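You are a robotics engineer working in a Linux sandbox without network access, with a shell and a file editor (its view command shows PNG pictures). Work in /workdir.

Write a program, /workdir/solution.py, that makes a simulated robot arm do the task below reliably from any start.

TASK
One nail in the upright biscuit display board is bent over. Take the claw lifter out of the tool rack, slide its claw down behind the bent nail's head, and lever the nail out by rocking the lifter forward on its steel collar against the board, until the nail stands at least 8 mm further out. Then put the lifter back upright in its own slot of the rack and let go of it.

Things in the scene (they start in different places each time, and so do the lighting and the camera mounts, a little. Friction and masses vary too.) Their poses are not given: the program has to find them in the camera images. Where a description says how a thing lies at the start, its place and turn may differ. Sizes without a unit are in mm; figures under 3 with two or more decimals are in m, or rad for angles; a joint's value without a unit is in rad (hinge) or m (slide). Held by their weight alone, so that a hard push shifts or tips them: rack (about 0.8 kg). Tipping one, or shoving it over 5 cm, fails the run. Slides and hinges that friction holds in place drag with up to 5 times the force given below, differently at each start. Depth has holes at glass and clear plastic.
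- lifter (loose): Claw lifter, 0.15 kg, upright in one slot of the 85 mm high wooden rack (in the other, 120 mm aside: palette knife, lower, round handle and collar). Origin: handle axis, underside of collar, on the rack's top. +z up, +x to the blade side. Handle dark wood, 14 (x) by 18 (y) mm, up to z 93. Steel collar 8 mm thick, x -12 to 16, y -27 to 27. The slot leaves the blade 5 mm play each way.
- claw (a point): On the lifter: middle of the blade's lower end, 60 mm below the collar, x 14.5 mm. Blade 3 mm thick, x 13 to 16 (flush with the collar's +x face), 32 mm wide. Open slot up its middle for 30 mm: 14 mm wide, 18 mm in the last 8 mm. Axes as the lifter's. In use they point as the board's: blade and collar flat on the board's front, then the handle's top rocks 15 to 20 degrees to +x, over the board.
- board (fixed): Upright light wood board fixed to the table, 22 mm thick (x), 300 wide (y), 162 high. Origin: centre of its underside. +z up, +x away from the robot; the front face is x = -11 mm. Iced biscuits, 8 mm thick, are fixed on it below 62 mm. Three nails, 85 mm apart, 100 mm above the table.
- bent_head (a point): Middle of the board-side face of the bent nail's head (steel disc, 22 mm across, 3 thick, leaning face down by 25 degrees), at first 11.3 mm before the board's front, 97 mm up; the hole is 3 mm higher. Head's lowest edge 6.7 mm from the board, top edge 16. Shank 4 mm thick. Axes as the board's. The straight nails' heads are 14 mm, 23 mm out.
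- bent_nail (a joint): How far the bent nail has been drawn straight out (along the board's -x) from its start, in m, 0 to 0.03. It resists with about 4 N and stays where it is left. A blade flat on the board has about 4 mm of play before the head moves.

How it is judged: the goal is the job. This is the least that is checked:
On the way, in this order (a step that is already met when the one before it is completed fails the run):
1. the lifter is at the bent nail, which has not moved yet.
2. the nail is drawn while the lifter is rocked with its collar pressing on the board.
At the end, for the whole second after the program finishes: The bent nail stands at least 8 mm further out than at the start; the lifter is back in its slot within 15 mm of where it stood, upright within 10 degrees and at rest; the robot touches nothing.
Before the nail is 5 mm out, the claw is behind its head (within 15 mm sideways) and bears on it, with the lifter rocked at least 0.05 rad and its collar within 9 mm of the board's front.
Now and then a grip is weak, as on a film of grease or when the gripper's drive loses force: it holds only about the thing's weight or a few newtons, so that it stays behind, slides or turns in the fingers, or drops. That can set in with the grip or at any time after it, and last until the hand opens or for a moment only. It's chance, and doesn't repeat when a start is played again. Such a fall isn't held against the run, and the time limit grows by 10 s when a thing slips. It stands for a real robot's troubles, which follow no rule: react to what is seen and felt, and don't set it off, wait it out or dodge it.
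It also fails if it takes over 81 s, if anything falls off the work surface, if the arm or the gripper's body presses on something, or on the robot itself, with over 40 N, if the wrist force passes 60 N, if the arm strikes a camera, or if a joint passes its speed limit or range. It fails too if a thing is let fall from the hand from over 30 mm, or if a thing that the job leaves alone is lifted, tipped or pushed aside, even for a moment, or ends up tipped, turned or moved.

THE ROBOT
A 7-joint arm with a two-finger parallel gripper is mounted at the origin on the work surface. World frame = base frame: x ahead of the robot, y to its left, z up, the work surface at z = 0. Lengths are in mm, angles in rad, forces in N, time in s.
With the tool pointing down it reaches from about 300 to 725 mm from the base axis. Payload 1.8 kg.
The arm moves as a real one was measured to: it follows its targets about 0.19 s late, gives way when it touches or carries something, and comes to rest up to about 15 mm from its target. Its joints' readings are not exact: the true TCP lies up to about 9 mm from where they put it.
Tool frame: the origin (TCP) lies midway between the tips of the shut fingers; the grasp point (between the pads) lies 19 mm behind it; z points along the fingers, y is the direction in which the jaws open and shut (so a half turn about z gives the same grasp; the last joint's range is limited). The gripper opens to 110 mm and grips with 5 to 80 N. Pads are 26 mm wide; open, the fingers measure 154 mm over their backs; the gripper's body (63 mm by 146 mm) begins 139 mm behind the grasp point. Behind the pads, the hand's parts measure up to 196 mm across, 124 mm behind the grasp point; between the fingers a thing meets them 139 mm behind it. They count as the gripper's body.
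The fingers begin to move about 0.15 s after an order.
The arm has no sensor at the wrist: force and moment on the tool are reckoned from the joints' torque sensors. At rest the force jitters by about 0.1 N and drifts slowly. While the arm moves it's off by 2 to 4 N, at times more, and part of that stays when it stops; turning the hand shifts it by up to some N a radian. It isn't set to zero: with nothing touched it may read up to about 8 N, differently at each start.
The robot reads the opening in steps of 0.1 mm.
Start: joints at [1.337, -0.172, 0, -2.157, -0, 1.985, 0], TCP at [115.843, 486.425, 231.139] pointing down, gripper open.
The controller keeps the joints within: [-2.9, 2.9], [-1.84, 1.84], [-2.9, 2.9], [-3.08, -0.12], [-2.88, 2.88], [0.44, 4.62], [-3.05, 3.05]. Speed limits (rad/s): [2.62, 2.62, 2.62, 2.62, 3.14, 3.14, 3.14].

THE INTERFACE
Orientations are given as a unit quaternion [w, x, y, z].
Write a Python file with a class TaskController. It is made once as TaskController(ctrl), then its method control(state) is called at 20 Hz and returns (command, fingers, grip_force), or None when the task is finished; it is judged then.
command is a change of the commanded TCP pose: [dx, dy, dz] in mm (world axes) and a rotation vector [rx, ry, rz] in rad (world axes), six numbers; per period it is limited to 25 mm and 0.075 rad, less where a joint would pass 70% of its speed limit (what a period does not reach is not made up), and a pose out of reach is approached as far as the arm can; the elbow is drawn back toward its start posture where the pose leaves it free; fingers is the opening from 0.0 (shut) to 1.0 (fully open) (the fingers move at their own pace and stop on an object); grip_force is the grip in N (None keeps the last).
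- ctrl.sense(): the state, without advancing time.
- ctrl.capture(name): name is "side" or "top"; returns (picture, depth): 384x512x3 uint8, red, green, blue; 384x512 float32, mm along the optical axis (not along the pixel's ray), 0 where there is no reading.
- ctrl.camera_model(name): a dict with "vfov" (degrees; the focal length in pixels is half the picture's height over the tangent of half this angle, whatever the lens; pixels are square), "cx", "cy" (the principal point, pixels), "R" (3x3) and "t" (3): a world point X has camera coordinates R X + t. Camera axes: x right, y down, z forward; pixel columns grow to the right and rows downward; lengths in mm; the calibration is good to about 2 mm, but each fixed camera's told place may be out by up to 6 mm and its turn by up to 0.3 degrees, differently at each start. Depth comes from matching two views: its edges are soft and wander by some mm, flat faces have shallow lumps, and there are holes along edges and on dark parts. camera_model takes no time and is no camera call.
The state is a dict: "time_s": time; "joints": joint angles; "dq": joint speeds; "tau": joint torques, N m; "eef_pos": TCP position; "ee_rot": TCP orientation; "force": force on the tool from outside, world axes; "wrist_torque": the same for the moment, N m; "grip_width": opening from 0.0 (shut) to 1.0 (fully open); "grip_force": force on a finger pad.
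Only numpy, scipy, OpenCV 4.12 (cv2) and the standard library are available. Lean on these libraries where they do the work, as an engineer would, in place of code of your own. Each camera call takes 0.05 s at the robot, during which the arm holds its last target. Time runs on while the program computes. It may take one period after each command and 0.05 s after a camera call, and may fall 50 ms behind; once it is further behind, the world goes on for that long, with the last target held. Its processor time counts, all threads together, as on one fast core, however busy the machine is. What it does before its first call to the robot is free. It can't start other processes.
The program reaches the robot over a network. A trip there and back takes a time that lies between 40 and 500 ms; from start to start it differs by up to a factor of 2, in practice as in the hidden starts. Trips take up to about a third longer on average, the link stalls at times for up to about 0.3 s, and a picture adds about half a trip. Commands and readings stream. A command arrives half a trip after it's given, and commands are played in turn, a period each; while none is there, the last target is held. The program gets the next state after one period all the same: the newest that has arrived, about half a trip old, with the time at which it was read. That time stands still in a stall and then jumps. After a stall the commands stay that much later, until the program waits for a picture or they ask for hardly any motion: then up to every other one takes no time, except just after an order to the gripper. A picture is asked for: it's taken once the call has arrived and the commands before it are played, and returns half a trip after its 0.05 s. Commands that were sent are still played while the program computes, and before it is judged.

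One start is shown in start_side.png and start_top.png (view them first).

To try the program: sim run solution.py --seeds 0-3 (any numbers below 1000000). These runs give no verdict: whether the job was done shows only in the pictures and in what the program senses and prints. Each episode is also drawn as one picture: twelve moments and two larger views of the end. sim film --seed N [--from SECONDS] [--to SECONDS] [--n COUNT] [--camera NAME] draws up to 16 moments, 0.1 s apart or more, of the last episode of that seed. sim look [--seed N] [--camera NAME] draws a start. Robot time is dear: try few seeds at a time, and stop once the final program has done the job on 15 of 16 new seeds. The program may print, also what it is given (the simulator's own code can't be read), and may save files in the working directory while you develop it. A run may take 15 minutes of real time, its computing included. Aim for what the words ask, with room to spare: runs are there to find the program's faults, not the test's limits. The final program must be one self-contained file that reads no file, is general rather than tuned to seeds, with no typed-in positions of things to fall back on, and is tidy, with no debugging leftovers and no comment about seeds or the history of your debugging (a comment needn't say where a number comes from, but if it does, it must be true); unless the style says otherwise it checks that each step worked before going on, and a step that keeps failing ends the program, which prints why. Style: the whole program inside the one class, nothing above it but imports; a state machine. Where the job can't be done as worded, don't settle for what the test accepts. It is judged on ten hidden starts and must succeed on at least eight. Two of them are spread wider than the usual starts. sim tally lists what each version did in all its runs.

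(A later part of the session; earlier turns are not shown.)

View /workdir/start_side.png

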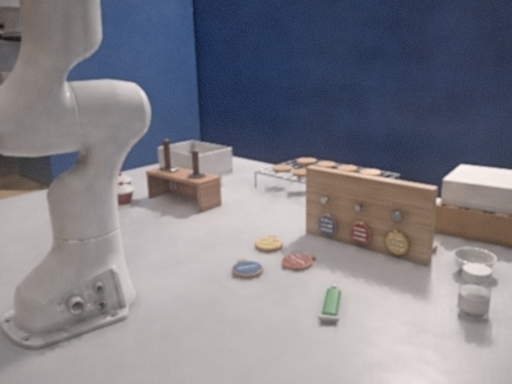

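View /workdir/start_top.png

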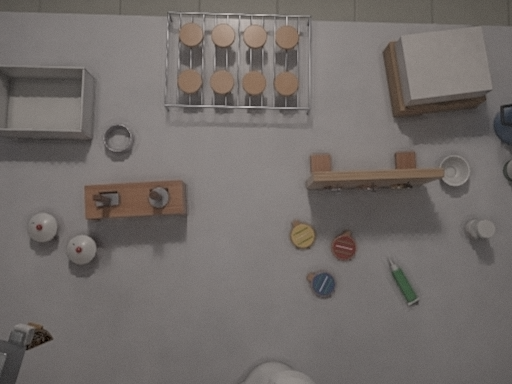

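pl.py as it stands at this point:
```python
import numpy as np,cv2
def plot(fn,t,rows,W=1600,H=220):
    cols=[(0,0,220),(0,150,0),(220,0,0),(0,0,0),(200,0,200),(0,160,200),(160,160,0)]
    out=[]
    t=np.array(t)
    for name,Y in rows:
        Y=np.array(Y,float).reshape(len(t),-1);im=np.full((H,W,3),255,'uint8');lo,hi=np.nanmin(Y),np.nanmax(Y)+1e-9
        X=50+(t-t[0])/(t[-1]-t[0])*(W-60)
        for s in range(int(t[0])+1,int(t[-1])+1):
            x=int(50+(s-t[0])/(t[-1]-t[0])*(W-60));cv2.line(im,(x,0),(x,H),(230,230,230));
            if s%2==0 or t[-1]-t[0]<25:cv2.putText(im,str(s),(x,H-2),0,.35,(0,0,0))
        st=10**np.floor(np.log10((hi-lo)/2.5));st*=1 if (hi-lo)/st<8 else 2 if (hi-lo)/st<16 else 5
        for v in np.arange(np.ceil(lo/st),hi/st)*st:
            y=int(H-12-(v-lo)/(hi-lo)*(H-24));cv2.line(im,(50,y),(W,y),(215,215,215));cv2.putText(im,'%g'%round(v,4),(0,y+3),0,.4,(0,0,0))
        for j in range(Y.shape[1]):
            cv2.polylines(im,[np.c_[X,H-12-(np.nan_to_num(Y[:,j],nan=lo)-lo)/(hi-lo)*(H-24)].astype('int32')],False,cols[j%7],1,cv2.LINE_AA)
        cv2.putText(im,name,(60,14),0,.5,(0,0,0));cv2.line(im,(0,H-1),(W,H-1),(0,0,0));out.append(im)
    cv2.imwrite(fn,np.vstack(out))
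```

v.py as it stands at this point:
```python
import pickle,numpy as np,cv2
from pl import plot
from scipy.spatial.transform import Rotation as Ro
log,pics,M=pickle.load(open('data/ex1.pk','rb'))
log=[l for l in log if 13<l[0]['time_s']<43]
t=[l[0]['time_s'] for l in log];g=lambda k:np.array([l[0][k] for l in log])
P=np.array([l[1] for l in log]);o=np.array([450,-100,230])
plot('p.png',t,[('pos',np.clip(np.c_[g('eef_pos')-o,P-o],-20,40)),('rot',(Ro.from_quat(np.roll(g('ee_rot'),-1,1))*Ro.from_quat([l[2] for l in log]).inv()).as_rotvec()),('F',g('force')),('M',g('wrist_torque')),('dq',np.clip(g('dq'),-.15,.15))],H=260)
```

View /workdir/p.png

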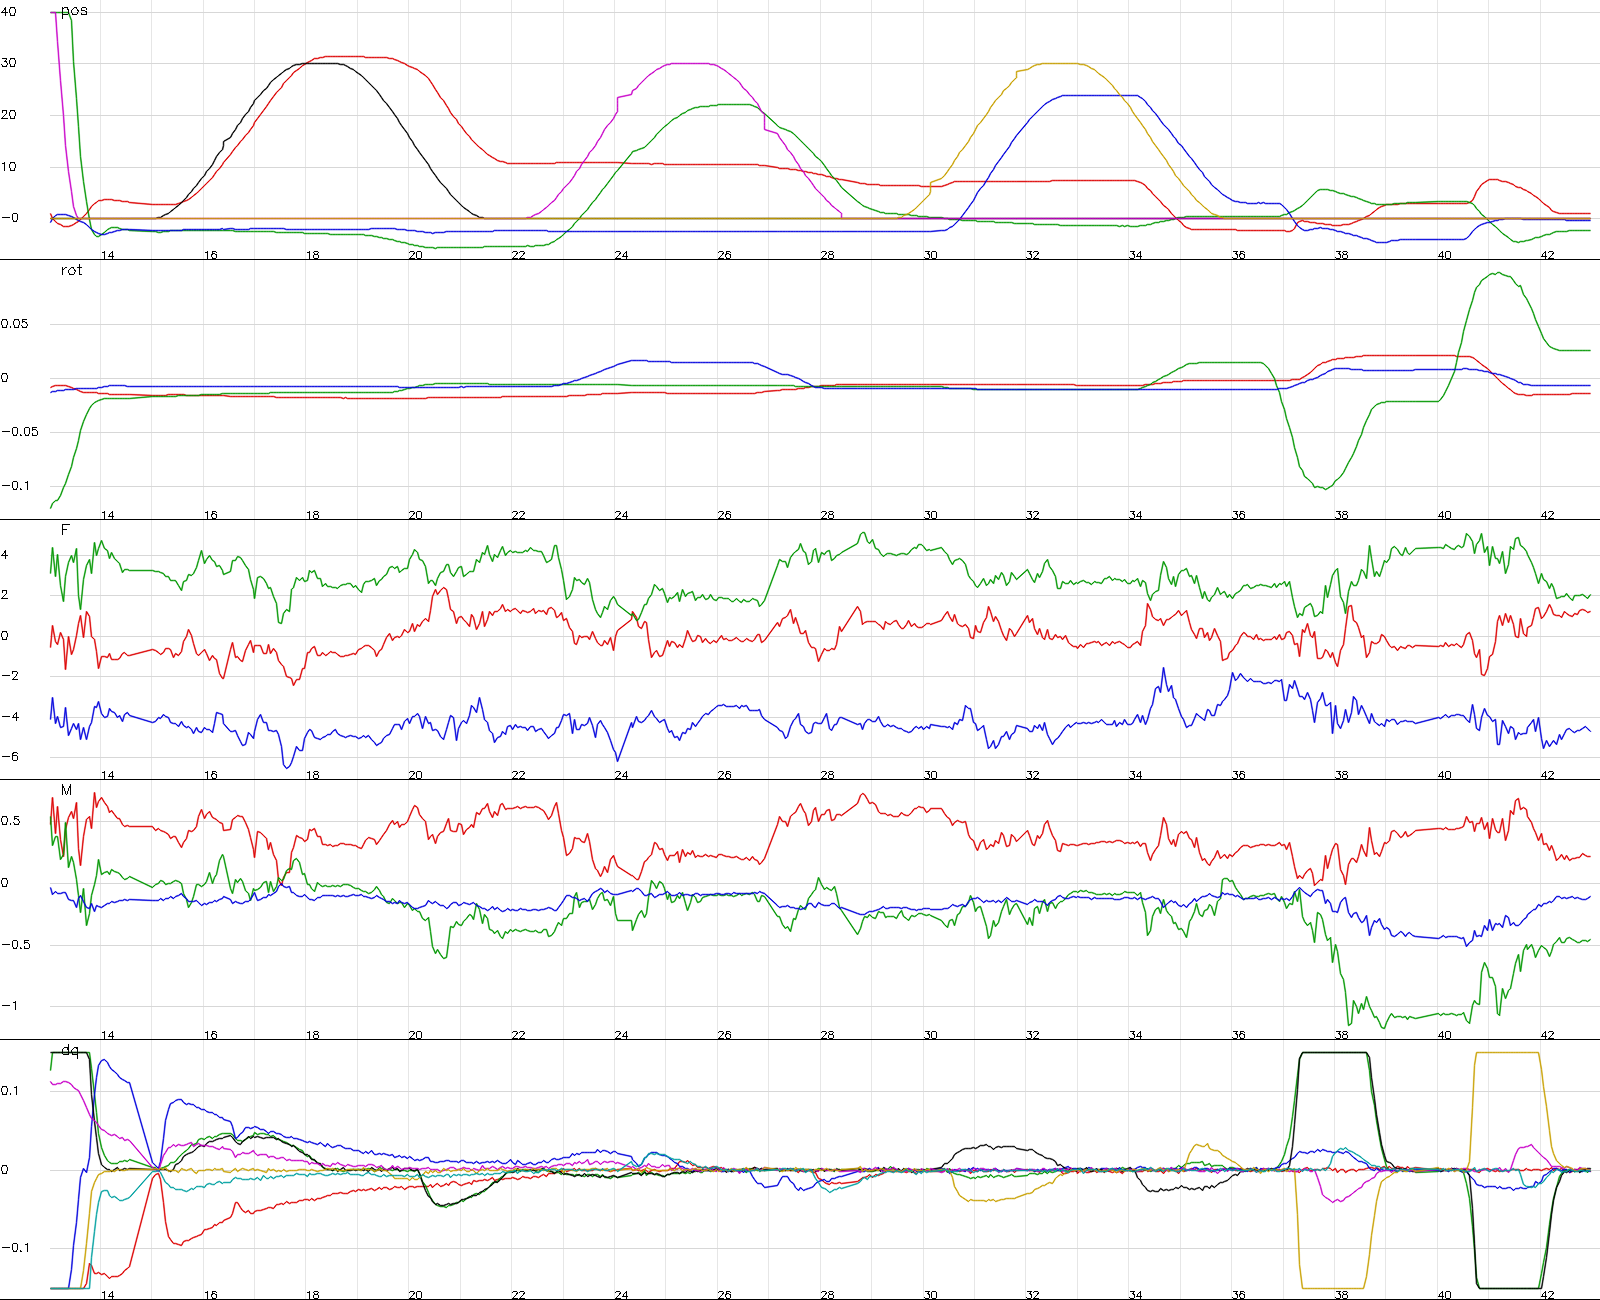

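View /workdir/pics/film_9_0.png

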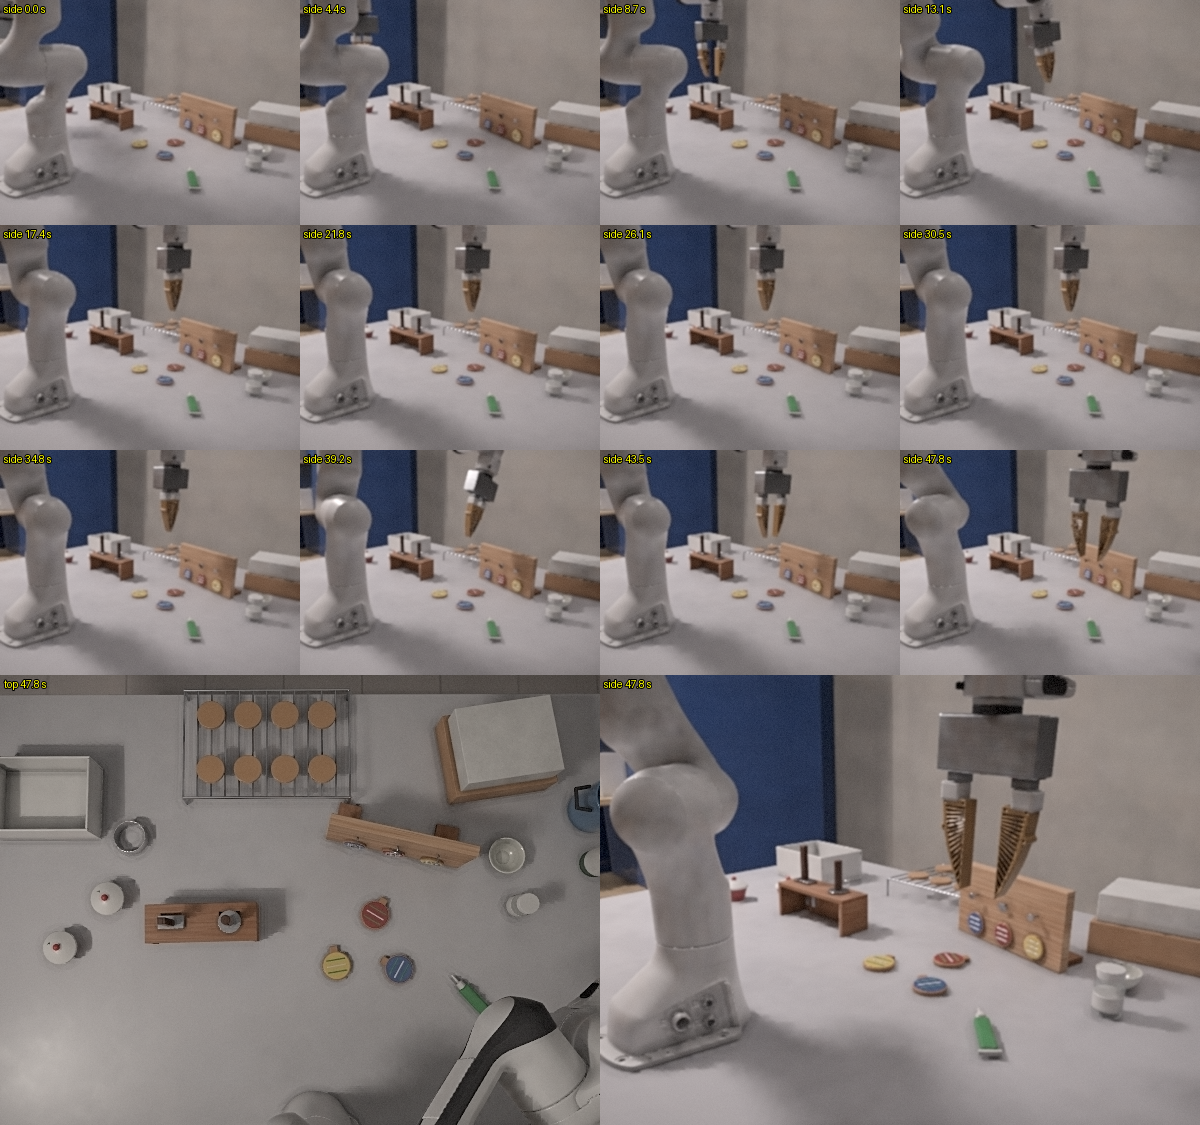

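```bash
cd /workdir; cat > kin.py <<'E'
import numpy as np
from scipy.spatial.transform import Rotation as Ro
DH=[(0,333,0),(0,0,-1),(0,316,1),(82.5,0,1),(-82.5,384,-1),(0,0,1),(88,0,1)]
def fk(q,L=0):
    T=np.eye(4);Z=[];O=[]
    for (a,d,s),t in zip(DH,q):
        ca,sa=(1,0) if s==0 else (0,s);c,n=np.cos(t),np.sin(t)
        T=T@np.array([[c,-n,0,a],[n*ca,c*ca,-sa,-sa*d],[n*sa,c*sa,ca,ca*d],[0,0,0,1]])
        Z.append(T[:3,2]);O.append(T[:3,3])
    p=T[:3,3]+L*T[:3,2];Z=np.array(Z)
    return p,T[:3,:3],np.r_[np.cross(Z,p-np.array(O)).T,Z.T]
E
cat > v.py <<'E'
import pickle,numpy as np,cv2
from pl import plot
from kin import *
log,pics,M=pickle.load(open('data/ex1.pk','rb'))
for l in log[::200]:
    p,R,J=fk(l[0]['joints']);print(R.T@(l[0]['eef_pos']-p),(Ro.from_matrix(R).inv()*Ro.from_quat(np.roll(l[0]['ee_rot'],-1))).as_rotvec())
l=log[0];p,R,J=fk(l[0]['joints']);L=(R.T@(l[0]['eef_pos']-p))[2];Rt=Ro.from_matrix(R).inv()*Ro.from_quat(np.roll(l[0]['ee_rot'],-1))
t=np.array([l[0]['time_s'] for l in log]);g=lambda k:np.array([l[0][k] for l in log])
Q=g('joints');q0=Q[0]
best=[]
for k in (.02,.03,.04,.05,.06,.08,.1):
    q=q0.copy();C=[]
    for l in log:
        p,R,J=fk(q,L);n=np.linalg.svd(J)[2][-1];q=q+k*n*(n@(q0-q))
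        for i in range(2):
            p,R,J=fk(q,L);e=np.r_[l[1]-p,(Ro.from_quat(l[2])*(Ro.from_matrix(R)*Rt).inv()).as_rotvec()]
            q=q+np.linalg.pinv(J)@e
        C.append(q)
    C=np.array(C);s=np.std((C[:-6]-Q[6:])[:,2]);print(k,s);best.append((s,C))
C=min(best,key=lambda b:b[0])[1]
E=C[:-6]-Q[6:]
plot('p.png',t[6:],[('j%d'%(j+1),np.c_[np.clip(E[:,j],-.04,.04),np.clip(g('dq')[6:,j]/5,-.01,.01)]) for j in range(7)],H=200)
E
python3 v.py
```

View /workdir/p.png

```text
[ 6.67443609e-14 -6.70353405e-13  3.48300000e+02] [ 1.60776340e-15 -1.94072189e-17 -1.09394093e-16]
[ 7.53226485e-13 -2.88216134e-13  3.48300000e+02] [ 6.66133815e-16  1.49880108e-15 -1.38777878e-16]
[7.06538979e-13 2.17489523e-13 3.48300000e+02] [-2.23779328e-16  1.56472058e-15 -3.27117348e-16]
[6.66633724e-13 1.64917138e-13 3.48300000e+02] [-4.55364912e-16  1.54737334e-15 -4.34771847e-16]
[7.23244743e-13 1.77945176e-13 3.48300000e+02] [-2.92300906e-16  1.63671160e-15 -3.51755842e-16]
0.02 0.3174796490607112
0.03 0.3131693651160307
0.04 0.3106285303181086
0.05 0.3090493525955832
0.06 0.3080120072400395
0.08 0.3067672687822959
0.1 0.3060488347487195
```

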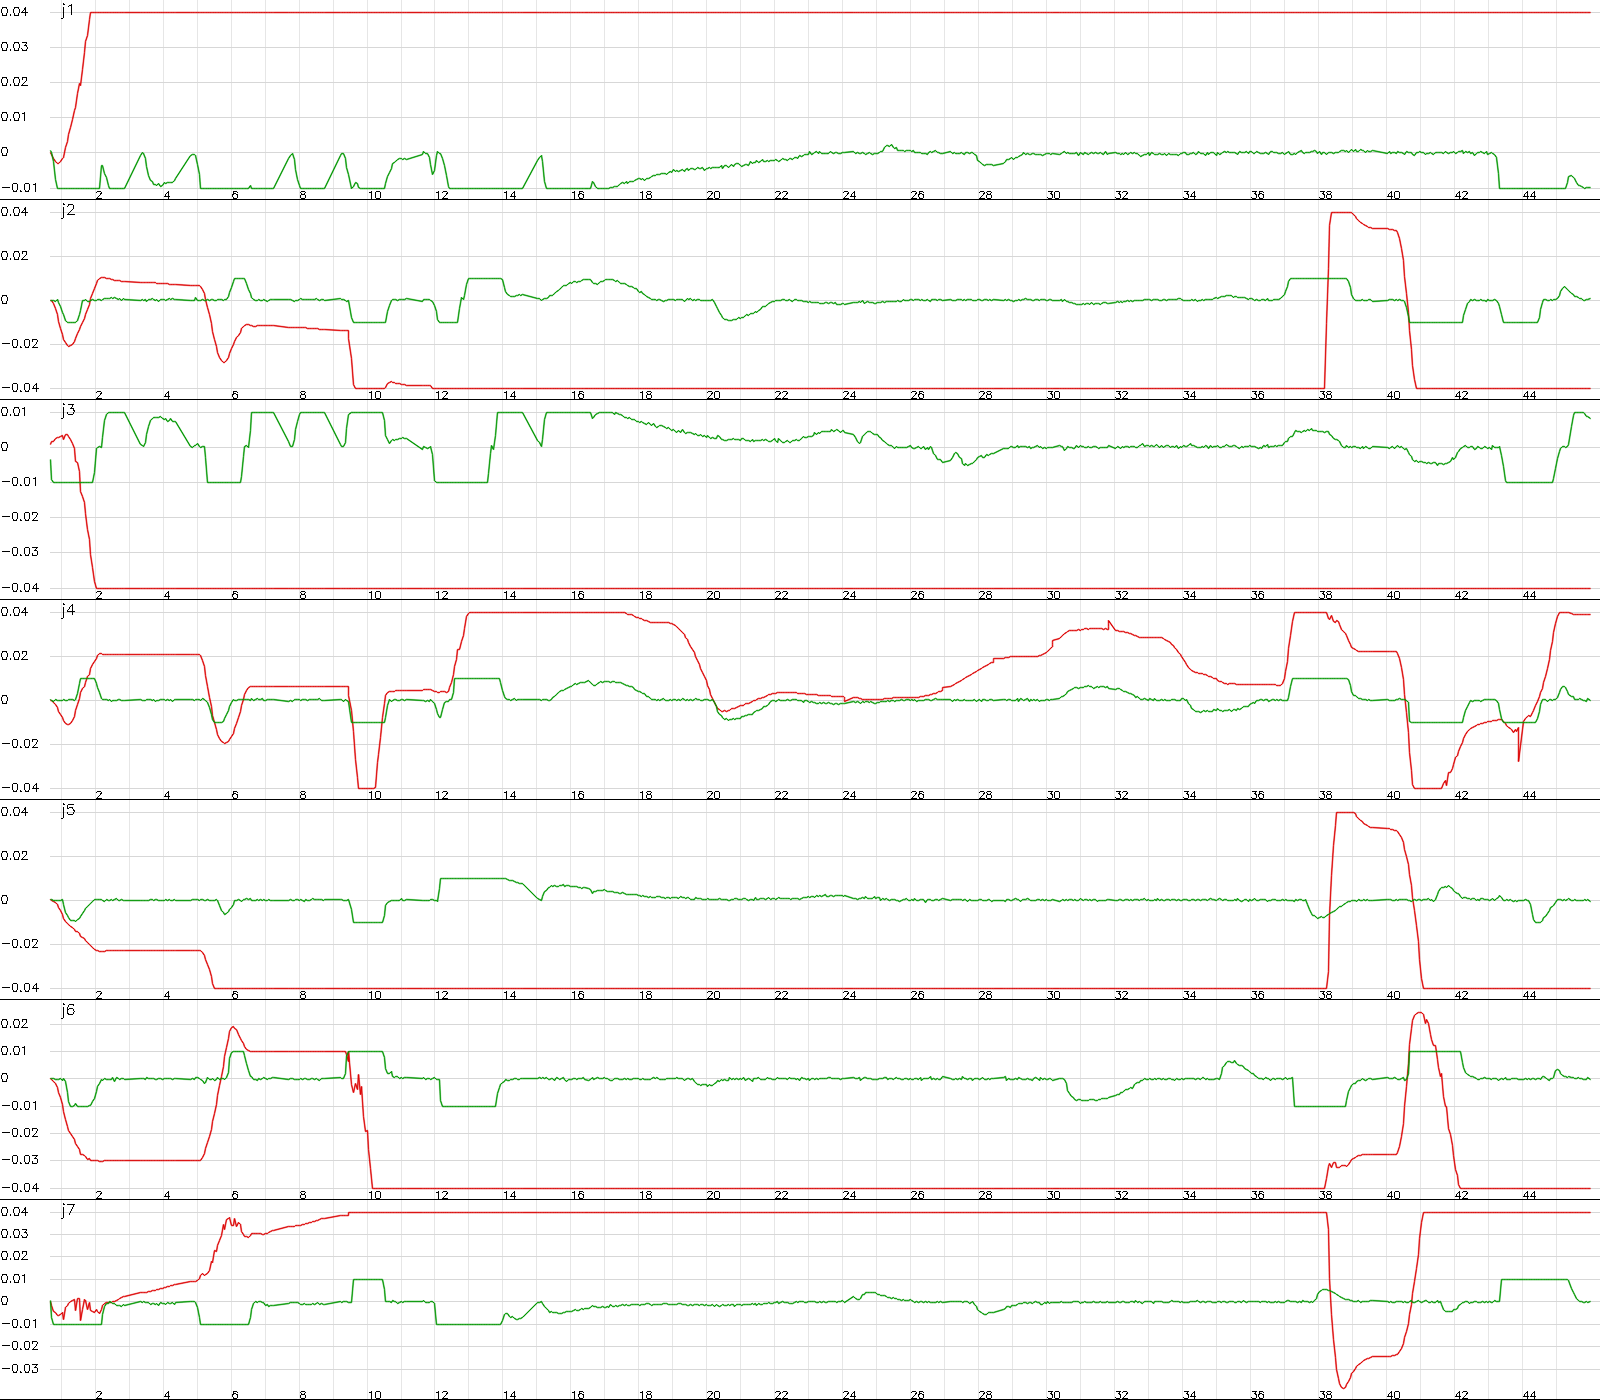

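```bash
cd /workdir; sed -i 's/q=q+k\*n\*(n@(q0-q))/q=q+k*n*(n[2]*(0-q[2]))/; s/for k in (.*):/for k in (.02,.03,.04,.045,.05,.06,.08,.1):/' v.py; python3 v.py | tail -8
```

View /workdir/p.png

```text
0.02 0.07302366573377786
0.03 0.038609346668305726
0.04 0.021058214067910083
0.045 0.018468094836457248
0.05 0.019420821793211595
0.06 0.02586322107502004
0.08 0.03934907907516994
0.1 0.04946892164070066
```

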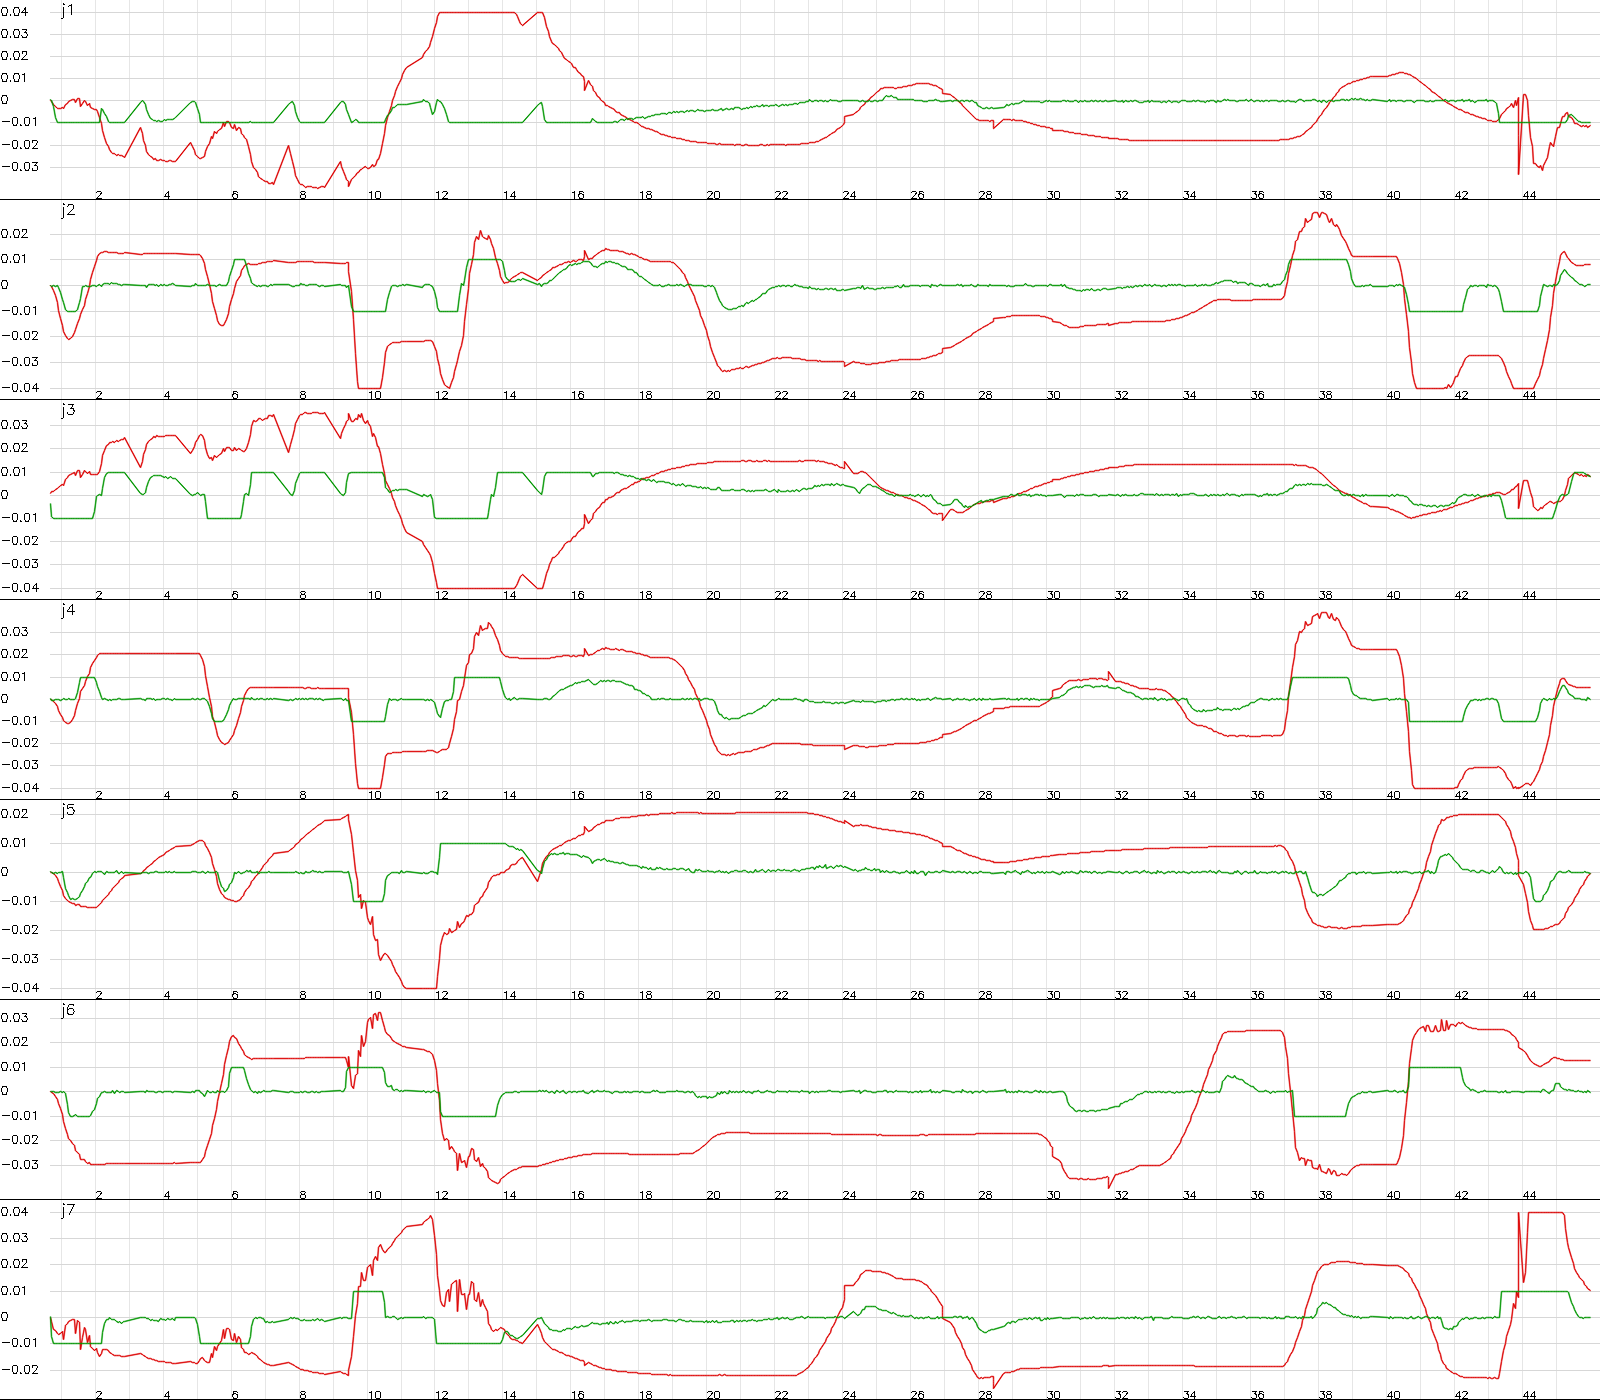

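```bash
cd /workdir; cat >> v.py <<'E'
from scipy.optimize import least_squares
DQ=g('dq')
# target active at each reading: about 3 commands earlier
def mk(sh):
    E=C[:-sh]-Q[sh:];dq=DQ[sh:];tt=t[sh:]
    JJ=np.array([fk(q,107)[2] for q in Q[sh:]]);JJ[:,:3]/=1000
    return E,dq,tt,JJ
Kq=np.array([40,30,50,25,35,25,10.]);Dq=np.array([4,6,5,5,3,2,1.])
for sh in(2,3,4,5):
  E,dq,tt,JJ=mk(sh)
  def tq(x):
    Kx=np.repeat(x[:2],3);Dx=np.repeat([37,2.],3)*x[2]
    Jp=np.linalg.pinv(JJ);nv=np.array([np.linalg.svd(j)[2][-1] for j in JJ])
    E0=E-nv*(nv*E).sum(1)[:,None]
    T=Kq*E0-Dq*dq*x[3]+np.einsum('nji,nj->ni',JJ,Kx*np.einsum('nij,nj->ni',JJ,E0)-Dx*np.einsum('nij,nj->ni',JJ,dq))
    return T
  mv=(abs(dq)>.008)&(abs(dq).max(1)<.4)[:,None];mv[:,[0,2]]=0
  def res(x): return (tq(x)-x[4:11]*np.sign(dq)-x[11:18])[mv]
  r=least_squares(res,np.r_[500,15,1,1,np.ones(7)*.8,np.zeros(7)],loss='soft_l1',f_scale=.1,x_scale=np.r_[100,5,np.ones(16)]);print(sh,r.cost,r.x.round(2))
  if sh==3:
    T=tq(r.x);plot('p.png',tt,[('j%d'%(j+1),np.c_[np.clip(T[:,j],-2,2),np.clip(dq[:,j]*10,-.5,.5)]) for j in range(7)],H=200)
E
python3 v.py | tail -8
```

View /workdir/p.png

```text
 -1.9250e+01  6.2000e-01  6.0000e-01  7.0000e-01  1.8000e-01  6.3000e-01
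 -4.8000e-01  2.6000e+00 -2.0000e-02 -1.1000e-01 -1.1000e-01  1.0000e-02]
4 4.35042696829241 [ 1.3458e+02  2.8200e+00  9.0000e-02  9.5000e-01  1.3450e+01  6.8000e-01
  8.1900e+00  6.1000e-01  6.4000e-01  7.1000e-01  2.1000e-01  1.4210e+01
 -4.8000e-01 -8.6500e+00 -3.0000e-02 -1.0000e-01 -1.1000e-01  3.0000e-02]
5 3.800772078836847 [ 1.3136e+02  4.2600e+00  0.0000e+00  6.8000e-01 -1.2940e+01  6.9000e-01
  1.8780e+01  5.9000e-01  6.5000e-01  6.8000e-01  2.2000e-01 -1.4550e+01
 -4.5000e-01  1.8100e+00 -5.0000e-02 -9.0000e-02 -1.2000e-01  3.0000e-02]
```

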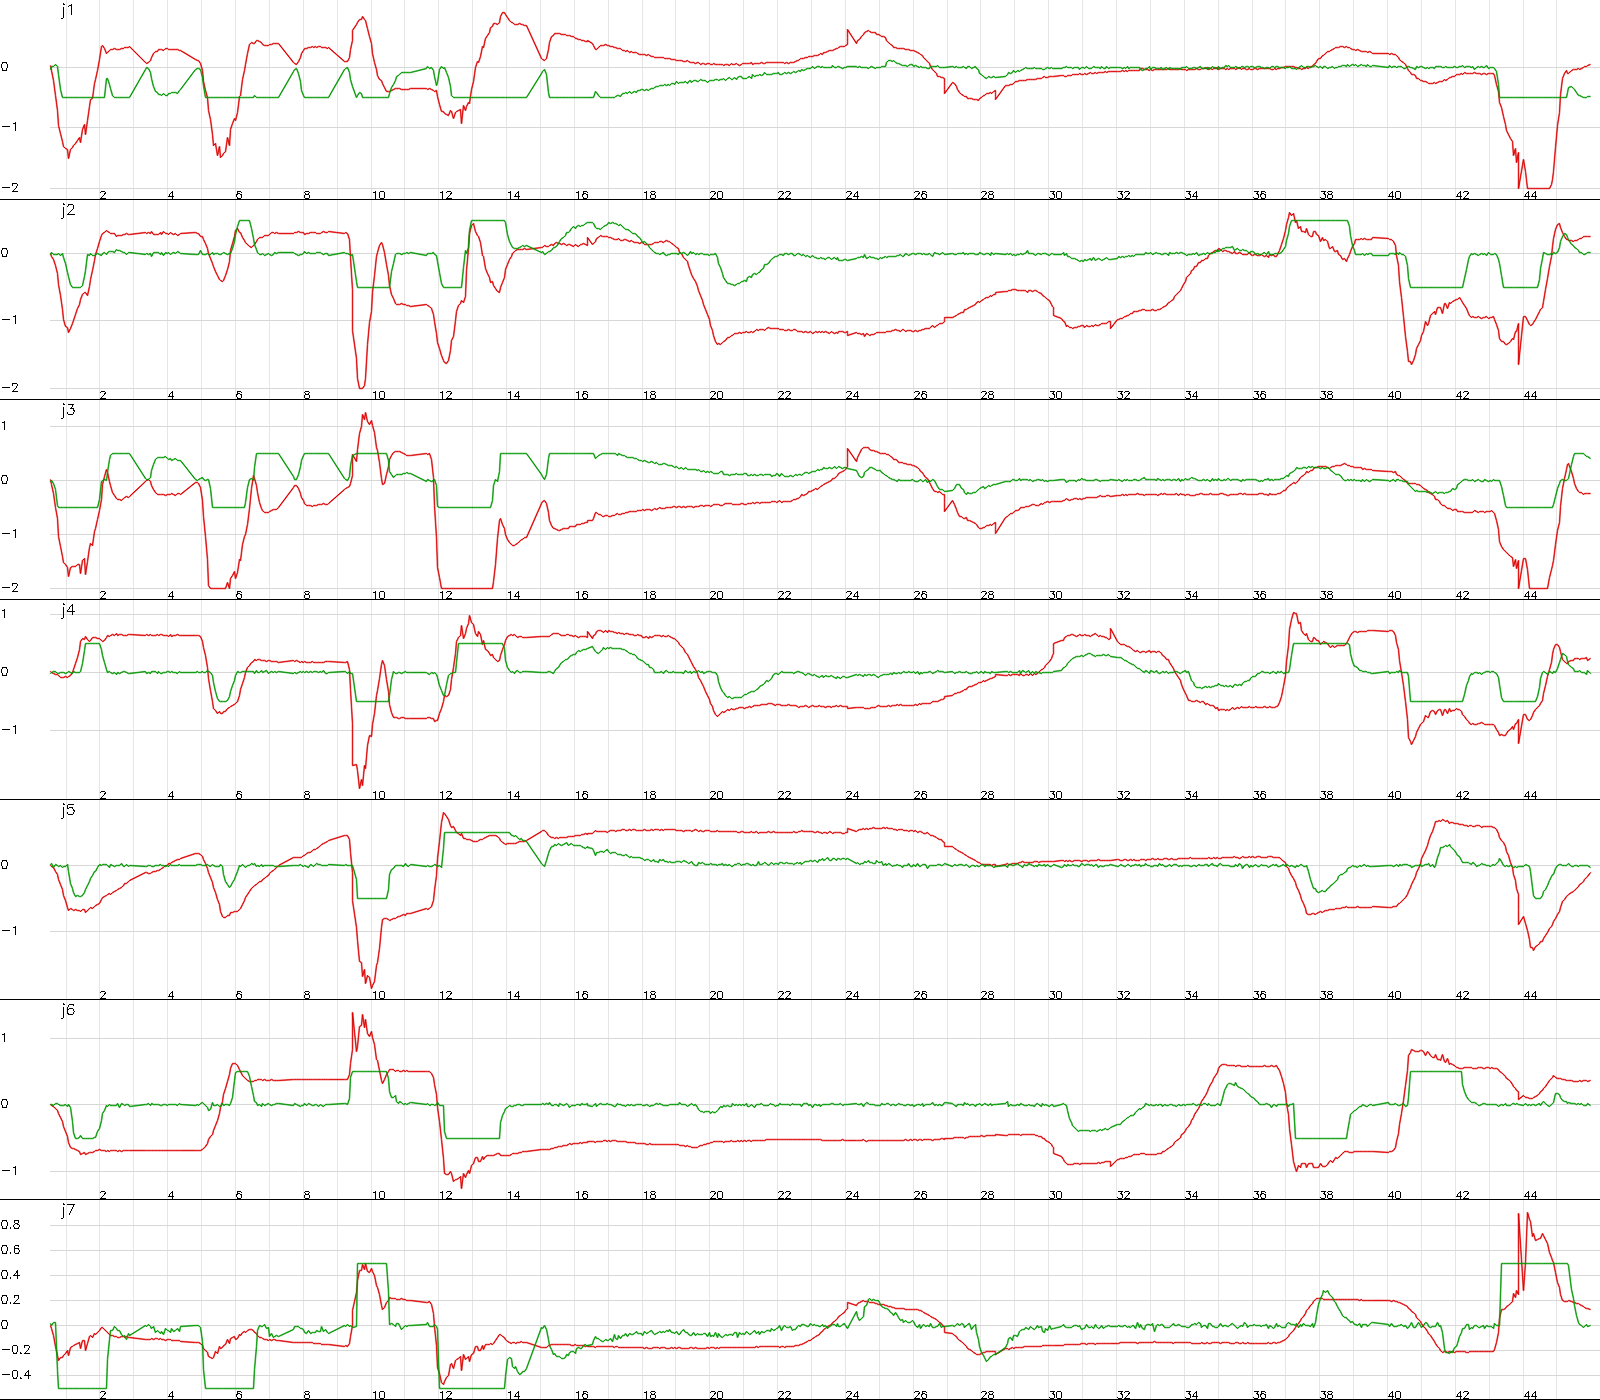

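```bash
cd /workdir; cat > arm.py <<'E'
import numpy as np
from kin import *
Kq=np.array([40,30,50,25,35,25,10.]);Dq=np.array([4,6,5,5,3,2,1.])
def mass(q,arm):
    T=np.eye(4);Z=[];O=[]
    for (a,d,s),t in zip(DH,q):
        ca,sa=(1,0) if s==0 else (0,s);c,n=np.cos(t),np.sin(t)
        T=T@np.array([[c,-n,0,a],[n*ca,c*ca,-sa,-sa*d],[n*sa,c*sa,ca,ca*d],[0,0,0,1]]);Z.append(T[:3,2]);O.append(T[:3,3]/1000)
    Z=np.array(Z);O=np.array(O);M=np.diag(np.array([3,3,3,3,1,1,1])*arm+.01)
    for k,p,m in((2,O[2]*.8+O[1]*.2,3.2),(3,O[3]*.9+O[4]*.1,3.5),(4,O[4]*.7+O[3]*.3,1.3),(5,(O[5]+O[6])/2,1.7),(6,O[6]+Z[6]*.15,2.)):
        J=np.cross(Z,p-O).T;J[:,k+1:]=0;M=M+m*J.T@J
    return M
class Arm:
    def __init__(s,q,kx=135,kr=3,fr=(.5,.68,.5,.6,.62,.68,.2),ds=1,arm=.1,bias=(0,.48,0,0,.1,.1,0),dx=.1):
        s.q=q.copy();s.qc=q.copy();s.dq=np.zeros(7);s.Kx=np.repeat([kx,kr],3);s.fr=np.array(fr);s.D=Dq*ds;s.arm=arm;s.b=np.array(bias,float);s.Dx=np.repeat([37,2.],3)*dx
    def step(s,c):
        q=s.qc;old=q.copy();p,R,J=fk(q,348.3);pt=p+c[:3];Rt=Ro.from_rotvec(c[3:]).as_matrix()@R
        n=np.linalg.svd(J)[2][-1];q=q-.045*n*n[2]*q[2]
        for i in range(2):
            p,R,J=fk(q,348.3);q=q+np.linalg.pinv(J)@np.r_[pt-p,Ro.from_matrix(Rt@R.T).as_rotvec()]
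        s.qc=q;J=fk(s.q,107)[2];J[:3]/=1000;K=np.diag(Kq)+J.T@(s.Kx[:,None]*J);D=np.diag(s.D)+J.T@(s.Dx[:,None]*J);M=mass(s.q,s.arm);h=.01
        for i in range(5):
            t=K@(old+(q-old)*(i+1)/5-s.q)+s.b;v=s.dq
            for k in range(4): v=np.linalg.solve(M+h*(D+np.diag(s.fr/np.maximum(abs(v),5e-4))),M@s.dq+h*t)
            s.dq=v;s.q=s.q+h*v
        return s.q.copy()
E
cat > v2.py <<'E'
import pickle
from arm import *
from pl import plot
from scipy.optimize import least_squares
log,pics,M=pickle.load(open('data/ex1.pk','rb'))
t=np.array([l[0]['time_s'] for l in log]);g=lambda k:np.array([l[0][k] for l in log])
P=np.array([l[1] for l in log]);R=Ro.from_quat([l[2] for l in log])
C=np.c_[np.diff(P,axis=0),(R[1:]*R[:-1].inv()).as_rotvec()]
X=g('eef_pos');RR=Ro.from_quat(np.roll(g('ee_rot'),-1,1))
def run(x,sh):
    a=Arm(log[0][0]['joints'],x[0],x[1],x[2:9],x[9],x[10],x[11:18],x[18]);o=[fk(a.step(c),348.3) for c in C[:-sh]]
    return np.array([k[0] for k in o]),Ro.from_matrix([k[1] for k in o])
def res(x,sh=2):
    p,r=run(x,sh);w=1/(1+np.convolve(np.linalg.norm(C[:,:3],axis=1),np.ones(15)/15,'same')[sh:])
    return (np.c_[p-X[sh+1:],(r*RR[sh+1:].inv()).as_rotvec()*200]*w[:,None]).ravel()
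x0=np.r_[250,8,.5,.68,.5,.6,.62,.68,.2,1,.1,0,.48,0,0,.1,.1,0,.3]
r=least_squares(res,x0,diff_step=None,loss='soft_l1',x_scale=np.r_[100,5,np.ones(17)*.3],max_nfev=10,bounds=(np.r_[np.zeros(11),-np.ones(7)*3,0],np.inf));print(r.cost,r.x.round(2).tolist())
p,rr=run(r.x,2)
plot('p.png',t[3:],[('xyz'[j],np.clip(np.c_[X[3:,j]-P[3:,j],p[:,j]-P[3:,j]],-25,25)) for j in range(3)]+[('r',np.c_[(RR*R.inv()).as_rotvec()[3:,j],(rr*R[3:].inv()).as_rotvec()[:,j]].clip(-.05,.05)) for j in range(3)])
E
OMP_NUM_THREADS=1 timeout 1500 python3 v2.py
```

View /workdir/p.png

```text
457.4628873122807 [373.38, 11.82, 0.7, 0.96, 0.74, 0.87, 0.84, 0.8, 0.33, 1.66, 0.22, 0.15, 0.73, -0.09, 0.02, -0.03, 0.12, -0.01, 1.54]
```

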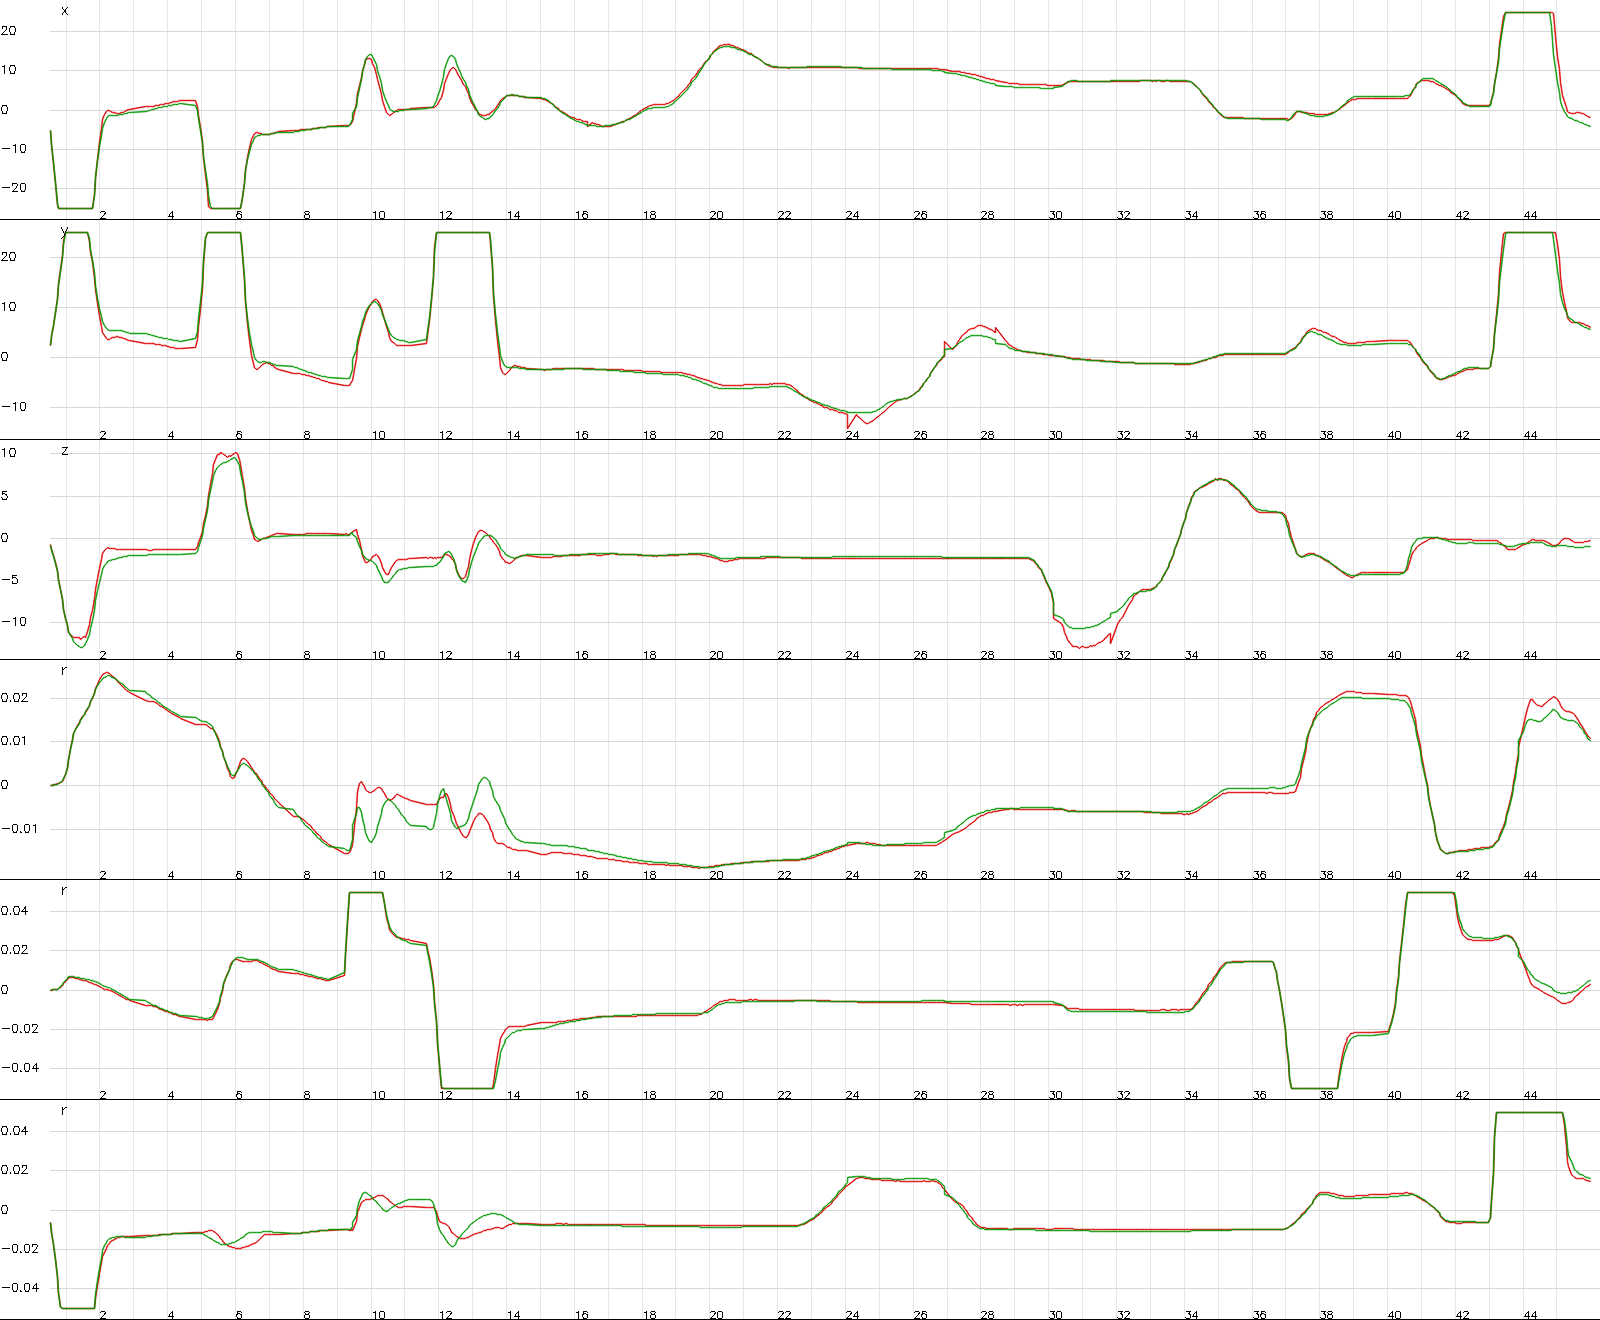

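```bash
cd /workdir; cat > v3.py <<'E'
from arm import *
from pl import plot
import sys
q0=np.array([1.337,-.172,0,-2.157,0,1.985,0])
FR=np.array([.7,.95,.72,.87,.84,.8,.33])
def D(y,t=0): return Ro.from_euler('y',t)*Ro.from_euler('z',y)*Ro.from_euler('x',np.pi)
def traj():
    p,R,_=fk(q0,348.3);R=Ro.from_matrix(R);L=[];mk=[]
    for P,RR,T,w in [([480,230,230],D(1.57),2,2),([480,230,140],D(1.57),1.2,1.5),([480,230,260],D(1.57),2,.3),([530,-150,260],D(1.4),2,1),([530,-150,230],D(1.4),1,1.5),([550,-150,230],D(1.4),1.5,1),([550,-154,230],D(1.4),.5,1.5),([550,-154,190],D(1.4),2,1.5),([530,-154,260],D(1.4),1,0),([480,230,230],D(1.57),2,2),([480,230,140],D(1.57),2,1.5)]:
        n=int(T*20);rv=(RR*R.inv()).as_rotvec()
        for i in range(1,n+int(w*20)+1):
            a=min(1,i/n);a=a*a*(3-2*a);L.append((p+a*(np.array(P)-p),Ro.from_rotvec(a*rv)*R));mk.append(T<2 or np.linalg.norm(np.array(P)-p)<150 or i>n+15)
        p,R=L[-1]
    return L,np.array(mk)
TR,MK=traj()
def sim(al,e0,v0,ki,kp,lag,dl,fs,a13=1,pl=False):
    a=Arm(q0,373,11.8,FR*fs,1.66,.22,[.15,.73,-.09,.02,-.03,.12,-.01],1.54);H=[q0]*10;cp,cR=TR[0];I=np.zeros(7);E=[];W=np.ones(7);W[[0,2]]=a13
    for k,(p,R) in enumerate(TR):
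        q=H[-dl];x,Rm,J=fk(q,348.3);pe,Re=TR[max(0,k-lag)];e=np.r_[pe-x,(Re*Ro.from_matrix(Rm).inv()).as_rotvec()]
        Jp=np.linalg.pinv(J);pp,Rp=TR[max(0,k-1)];v=Jp@np.r_[p-pp,(R*Rp.inv()).as_rotvec()]*20
        Jf=fk(q,107)[2];Jf[:3]/=1000;K=np.diag(Kq)+Jf.T@(np.repeat([400,15],3)[:,None]*Jf)
        eq=Jp@e;sp=np.linalg.norm(p-pe)/(lag*.05);g=1/(1+(sp/40)**2)
        I+=ki*.05*g*np.clip(eq,-.01,.01)
        t=al*W*FR*np.tanh(v/v0+g*eq/e0)
        o=J@(np.linalg.solve(K,t)+I+kp*g*eq)
        npos=p+o[:3];nR=Ro.from_rotvec(o[3:])*R
        H.append(a.step(np.r_[npos-cp,(nR*cR.inv()).as_rotvec()]));cp,cR=npos,nR
        x,Rm,J=fk(H[-1],348.3);pe,Re=TR[max(0,k-4)];e=np.r_[pe-x,(Re*Ro.from_matrix(Rm).inv()).as_rotvec()];E.append(e)
    E=np.array(E)
    if pl: plot('p.png',np.arange(len(E))/20,[('p',E[:,:3].clip(-8,8)),('r',E[:,3:].clip(-.03,.03)),('ref',[t[0] for t in TR])],H=300)
    return np.sqrt((E[MK]**2).mean(0))
def cost(x):
    r=np.array([sim(*x[:5],7,dl,fs,x[5]) for dl,fs in((2,.75),(4,1),(5,.8),(3,1.3))]);return (r[:,:2].mean()+100*r[:,3:].mean()),r.mean(0).round(4),x
if __name__=='__main__':
    from multiprocessing import Pool
    rg=np.random.default_rng(0)
    X=[(0,1,1,0,0,1),(0,1,1,1.5,0,1),(0,1,1,2.5,.5,1)]+[tuple(np.round([rg.uniform(.4,1),10**rg.uniform(-2.8,-1.9),10**rg.uniform(-2.3,-1.2),rg.uniform(.3,2.5),rg.uniform(0,.5),rg.uniform(.3,1)],4)) for i in range(80)]
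    R=Pool(4).map(cost,X)
    for r in R[:3]+sorted(R,key=lambda r:r[0])[:10]:print(round(r[0],2),r[1],np.array(r[2]))
    x=min(R,key=lambda r:r[0])[2];sim(*x[:5],7,3,1,x[5],True)
E
OMP_NUM_THREADS=1 python3 v3.py
```

View /workdir/p.png

```text
4.56 [4.5083 2.354  2.1252 0.0131 0.0135 0.0075] [0 1 1 0 0 1]
3.03 [3.1123e+00 1.4490e+00 3.1079e+00 6.5000e-03 1.3000e-02 3.0000e-03] [0.  1.  1.  1.5 0.  1. ]
2.49 [2.4866 1.2333 2.3324 0.0053 0.0112 0.0025] [0.  1.  1.  2.5 0.5 1. ]
1.08 [0.9627 0.7683 1.2576 0.0019 0.0027 0.0018] [0.9329 0.0025 0.0069 0.9343 0.2931 0.6879]
1.09 [0.9687 0.7774 1.1938 0.0021 0.0026 0.0019] [0.9144 0.0017 0.0318 0.6864 0.4316 0.679 ]
1.09 [1.0624 0.6613 1.3211 0.0021 0.0029 0.0019] [0.9754 0.0034 0.0203 1.6066 0.4241 0.4018]
1.1 [1.066  0.7014 1.3023 0.002  0.003  0.0017] [0.9164 0.0026 0.0072 1.7741 0.3573 0.4169]
1.12 [1.0065 0.7526 1.1992 0.0024 0.0029 0.0019] [0.9663 0.0021 0.0448 0.4308 0.1904 0.6008]
1.17 [1.1211 0.7497 1.3736 0.0021 0.0031 0.0018] [0.9619 0.0035 0.0076 2.2293 0.4474 0.3338]
1.18 [1.1238 0.7478 1.2944 0.0022 0.0034 0.0019] [0.8489 0.0019 0.0147 1.1729 0.1011 0.9565]
1.18 [1.0869 0.7692 1.3235 0.0023 0.0033 0.002 ] [0.8858 0.0051 0.0104 1.2084 0.4091 0.7386]
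1.19 [1.1355 0.6894 1.3339 0.0023 0.0039 0.002 ] [0.8177 0.0031 0.0078 1.7846 0.1814 0.5309]
1.19 [1.149  0.6986 1.3562 0.0024 0.0033 0.0022] [0.9694 0.0041 0.0342 1.3943 0.2647 0.85  ]
```

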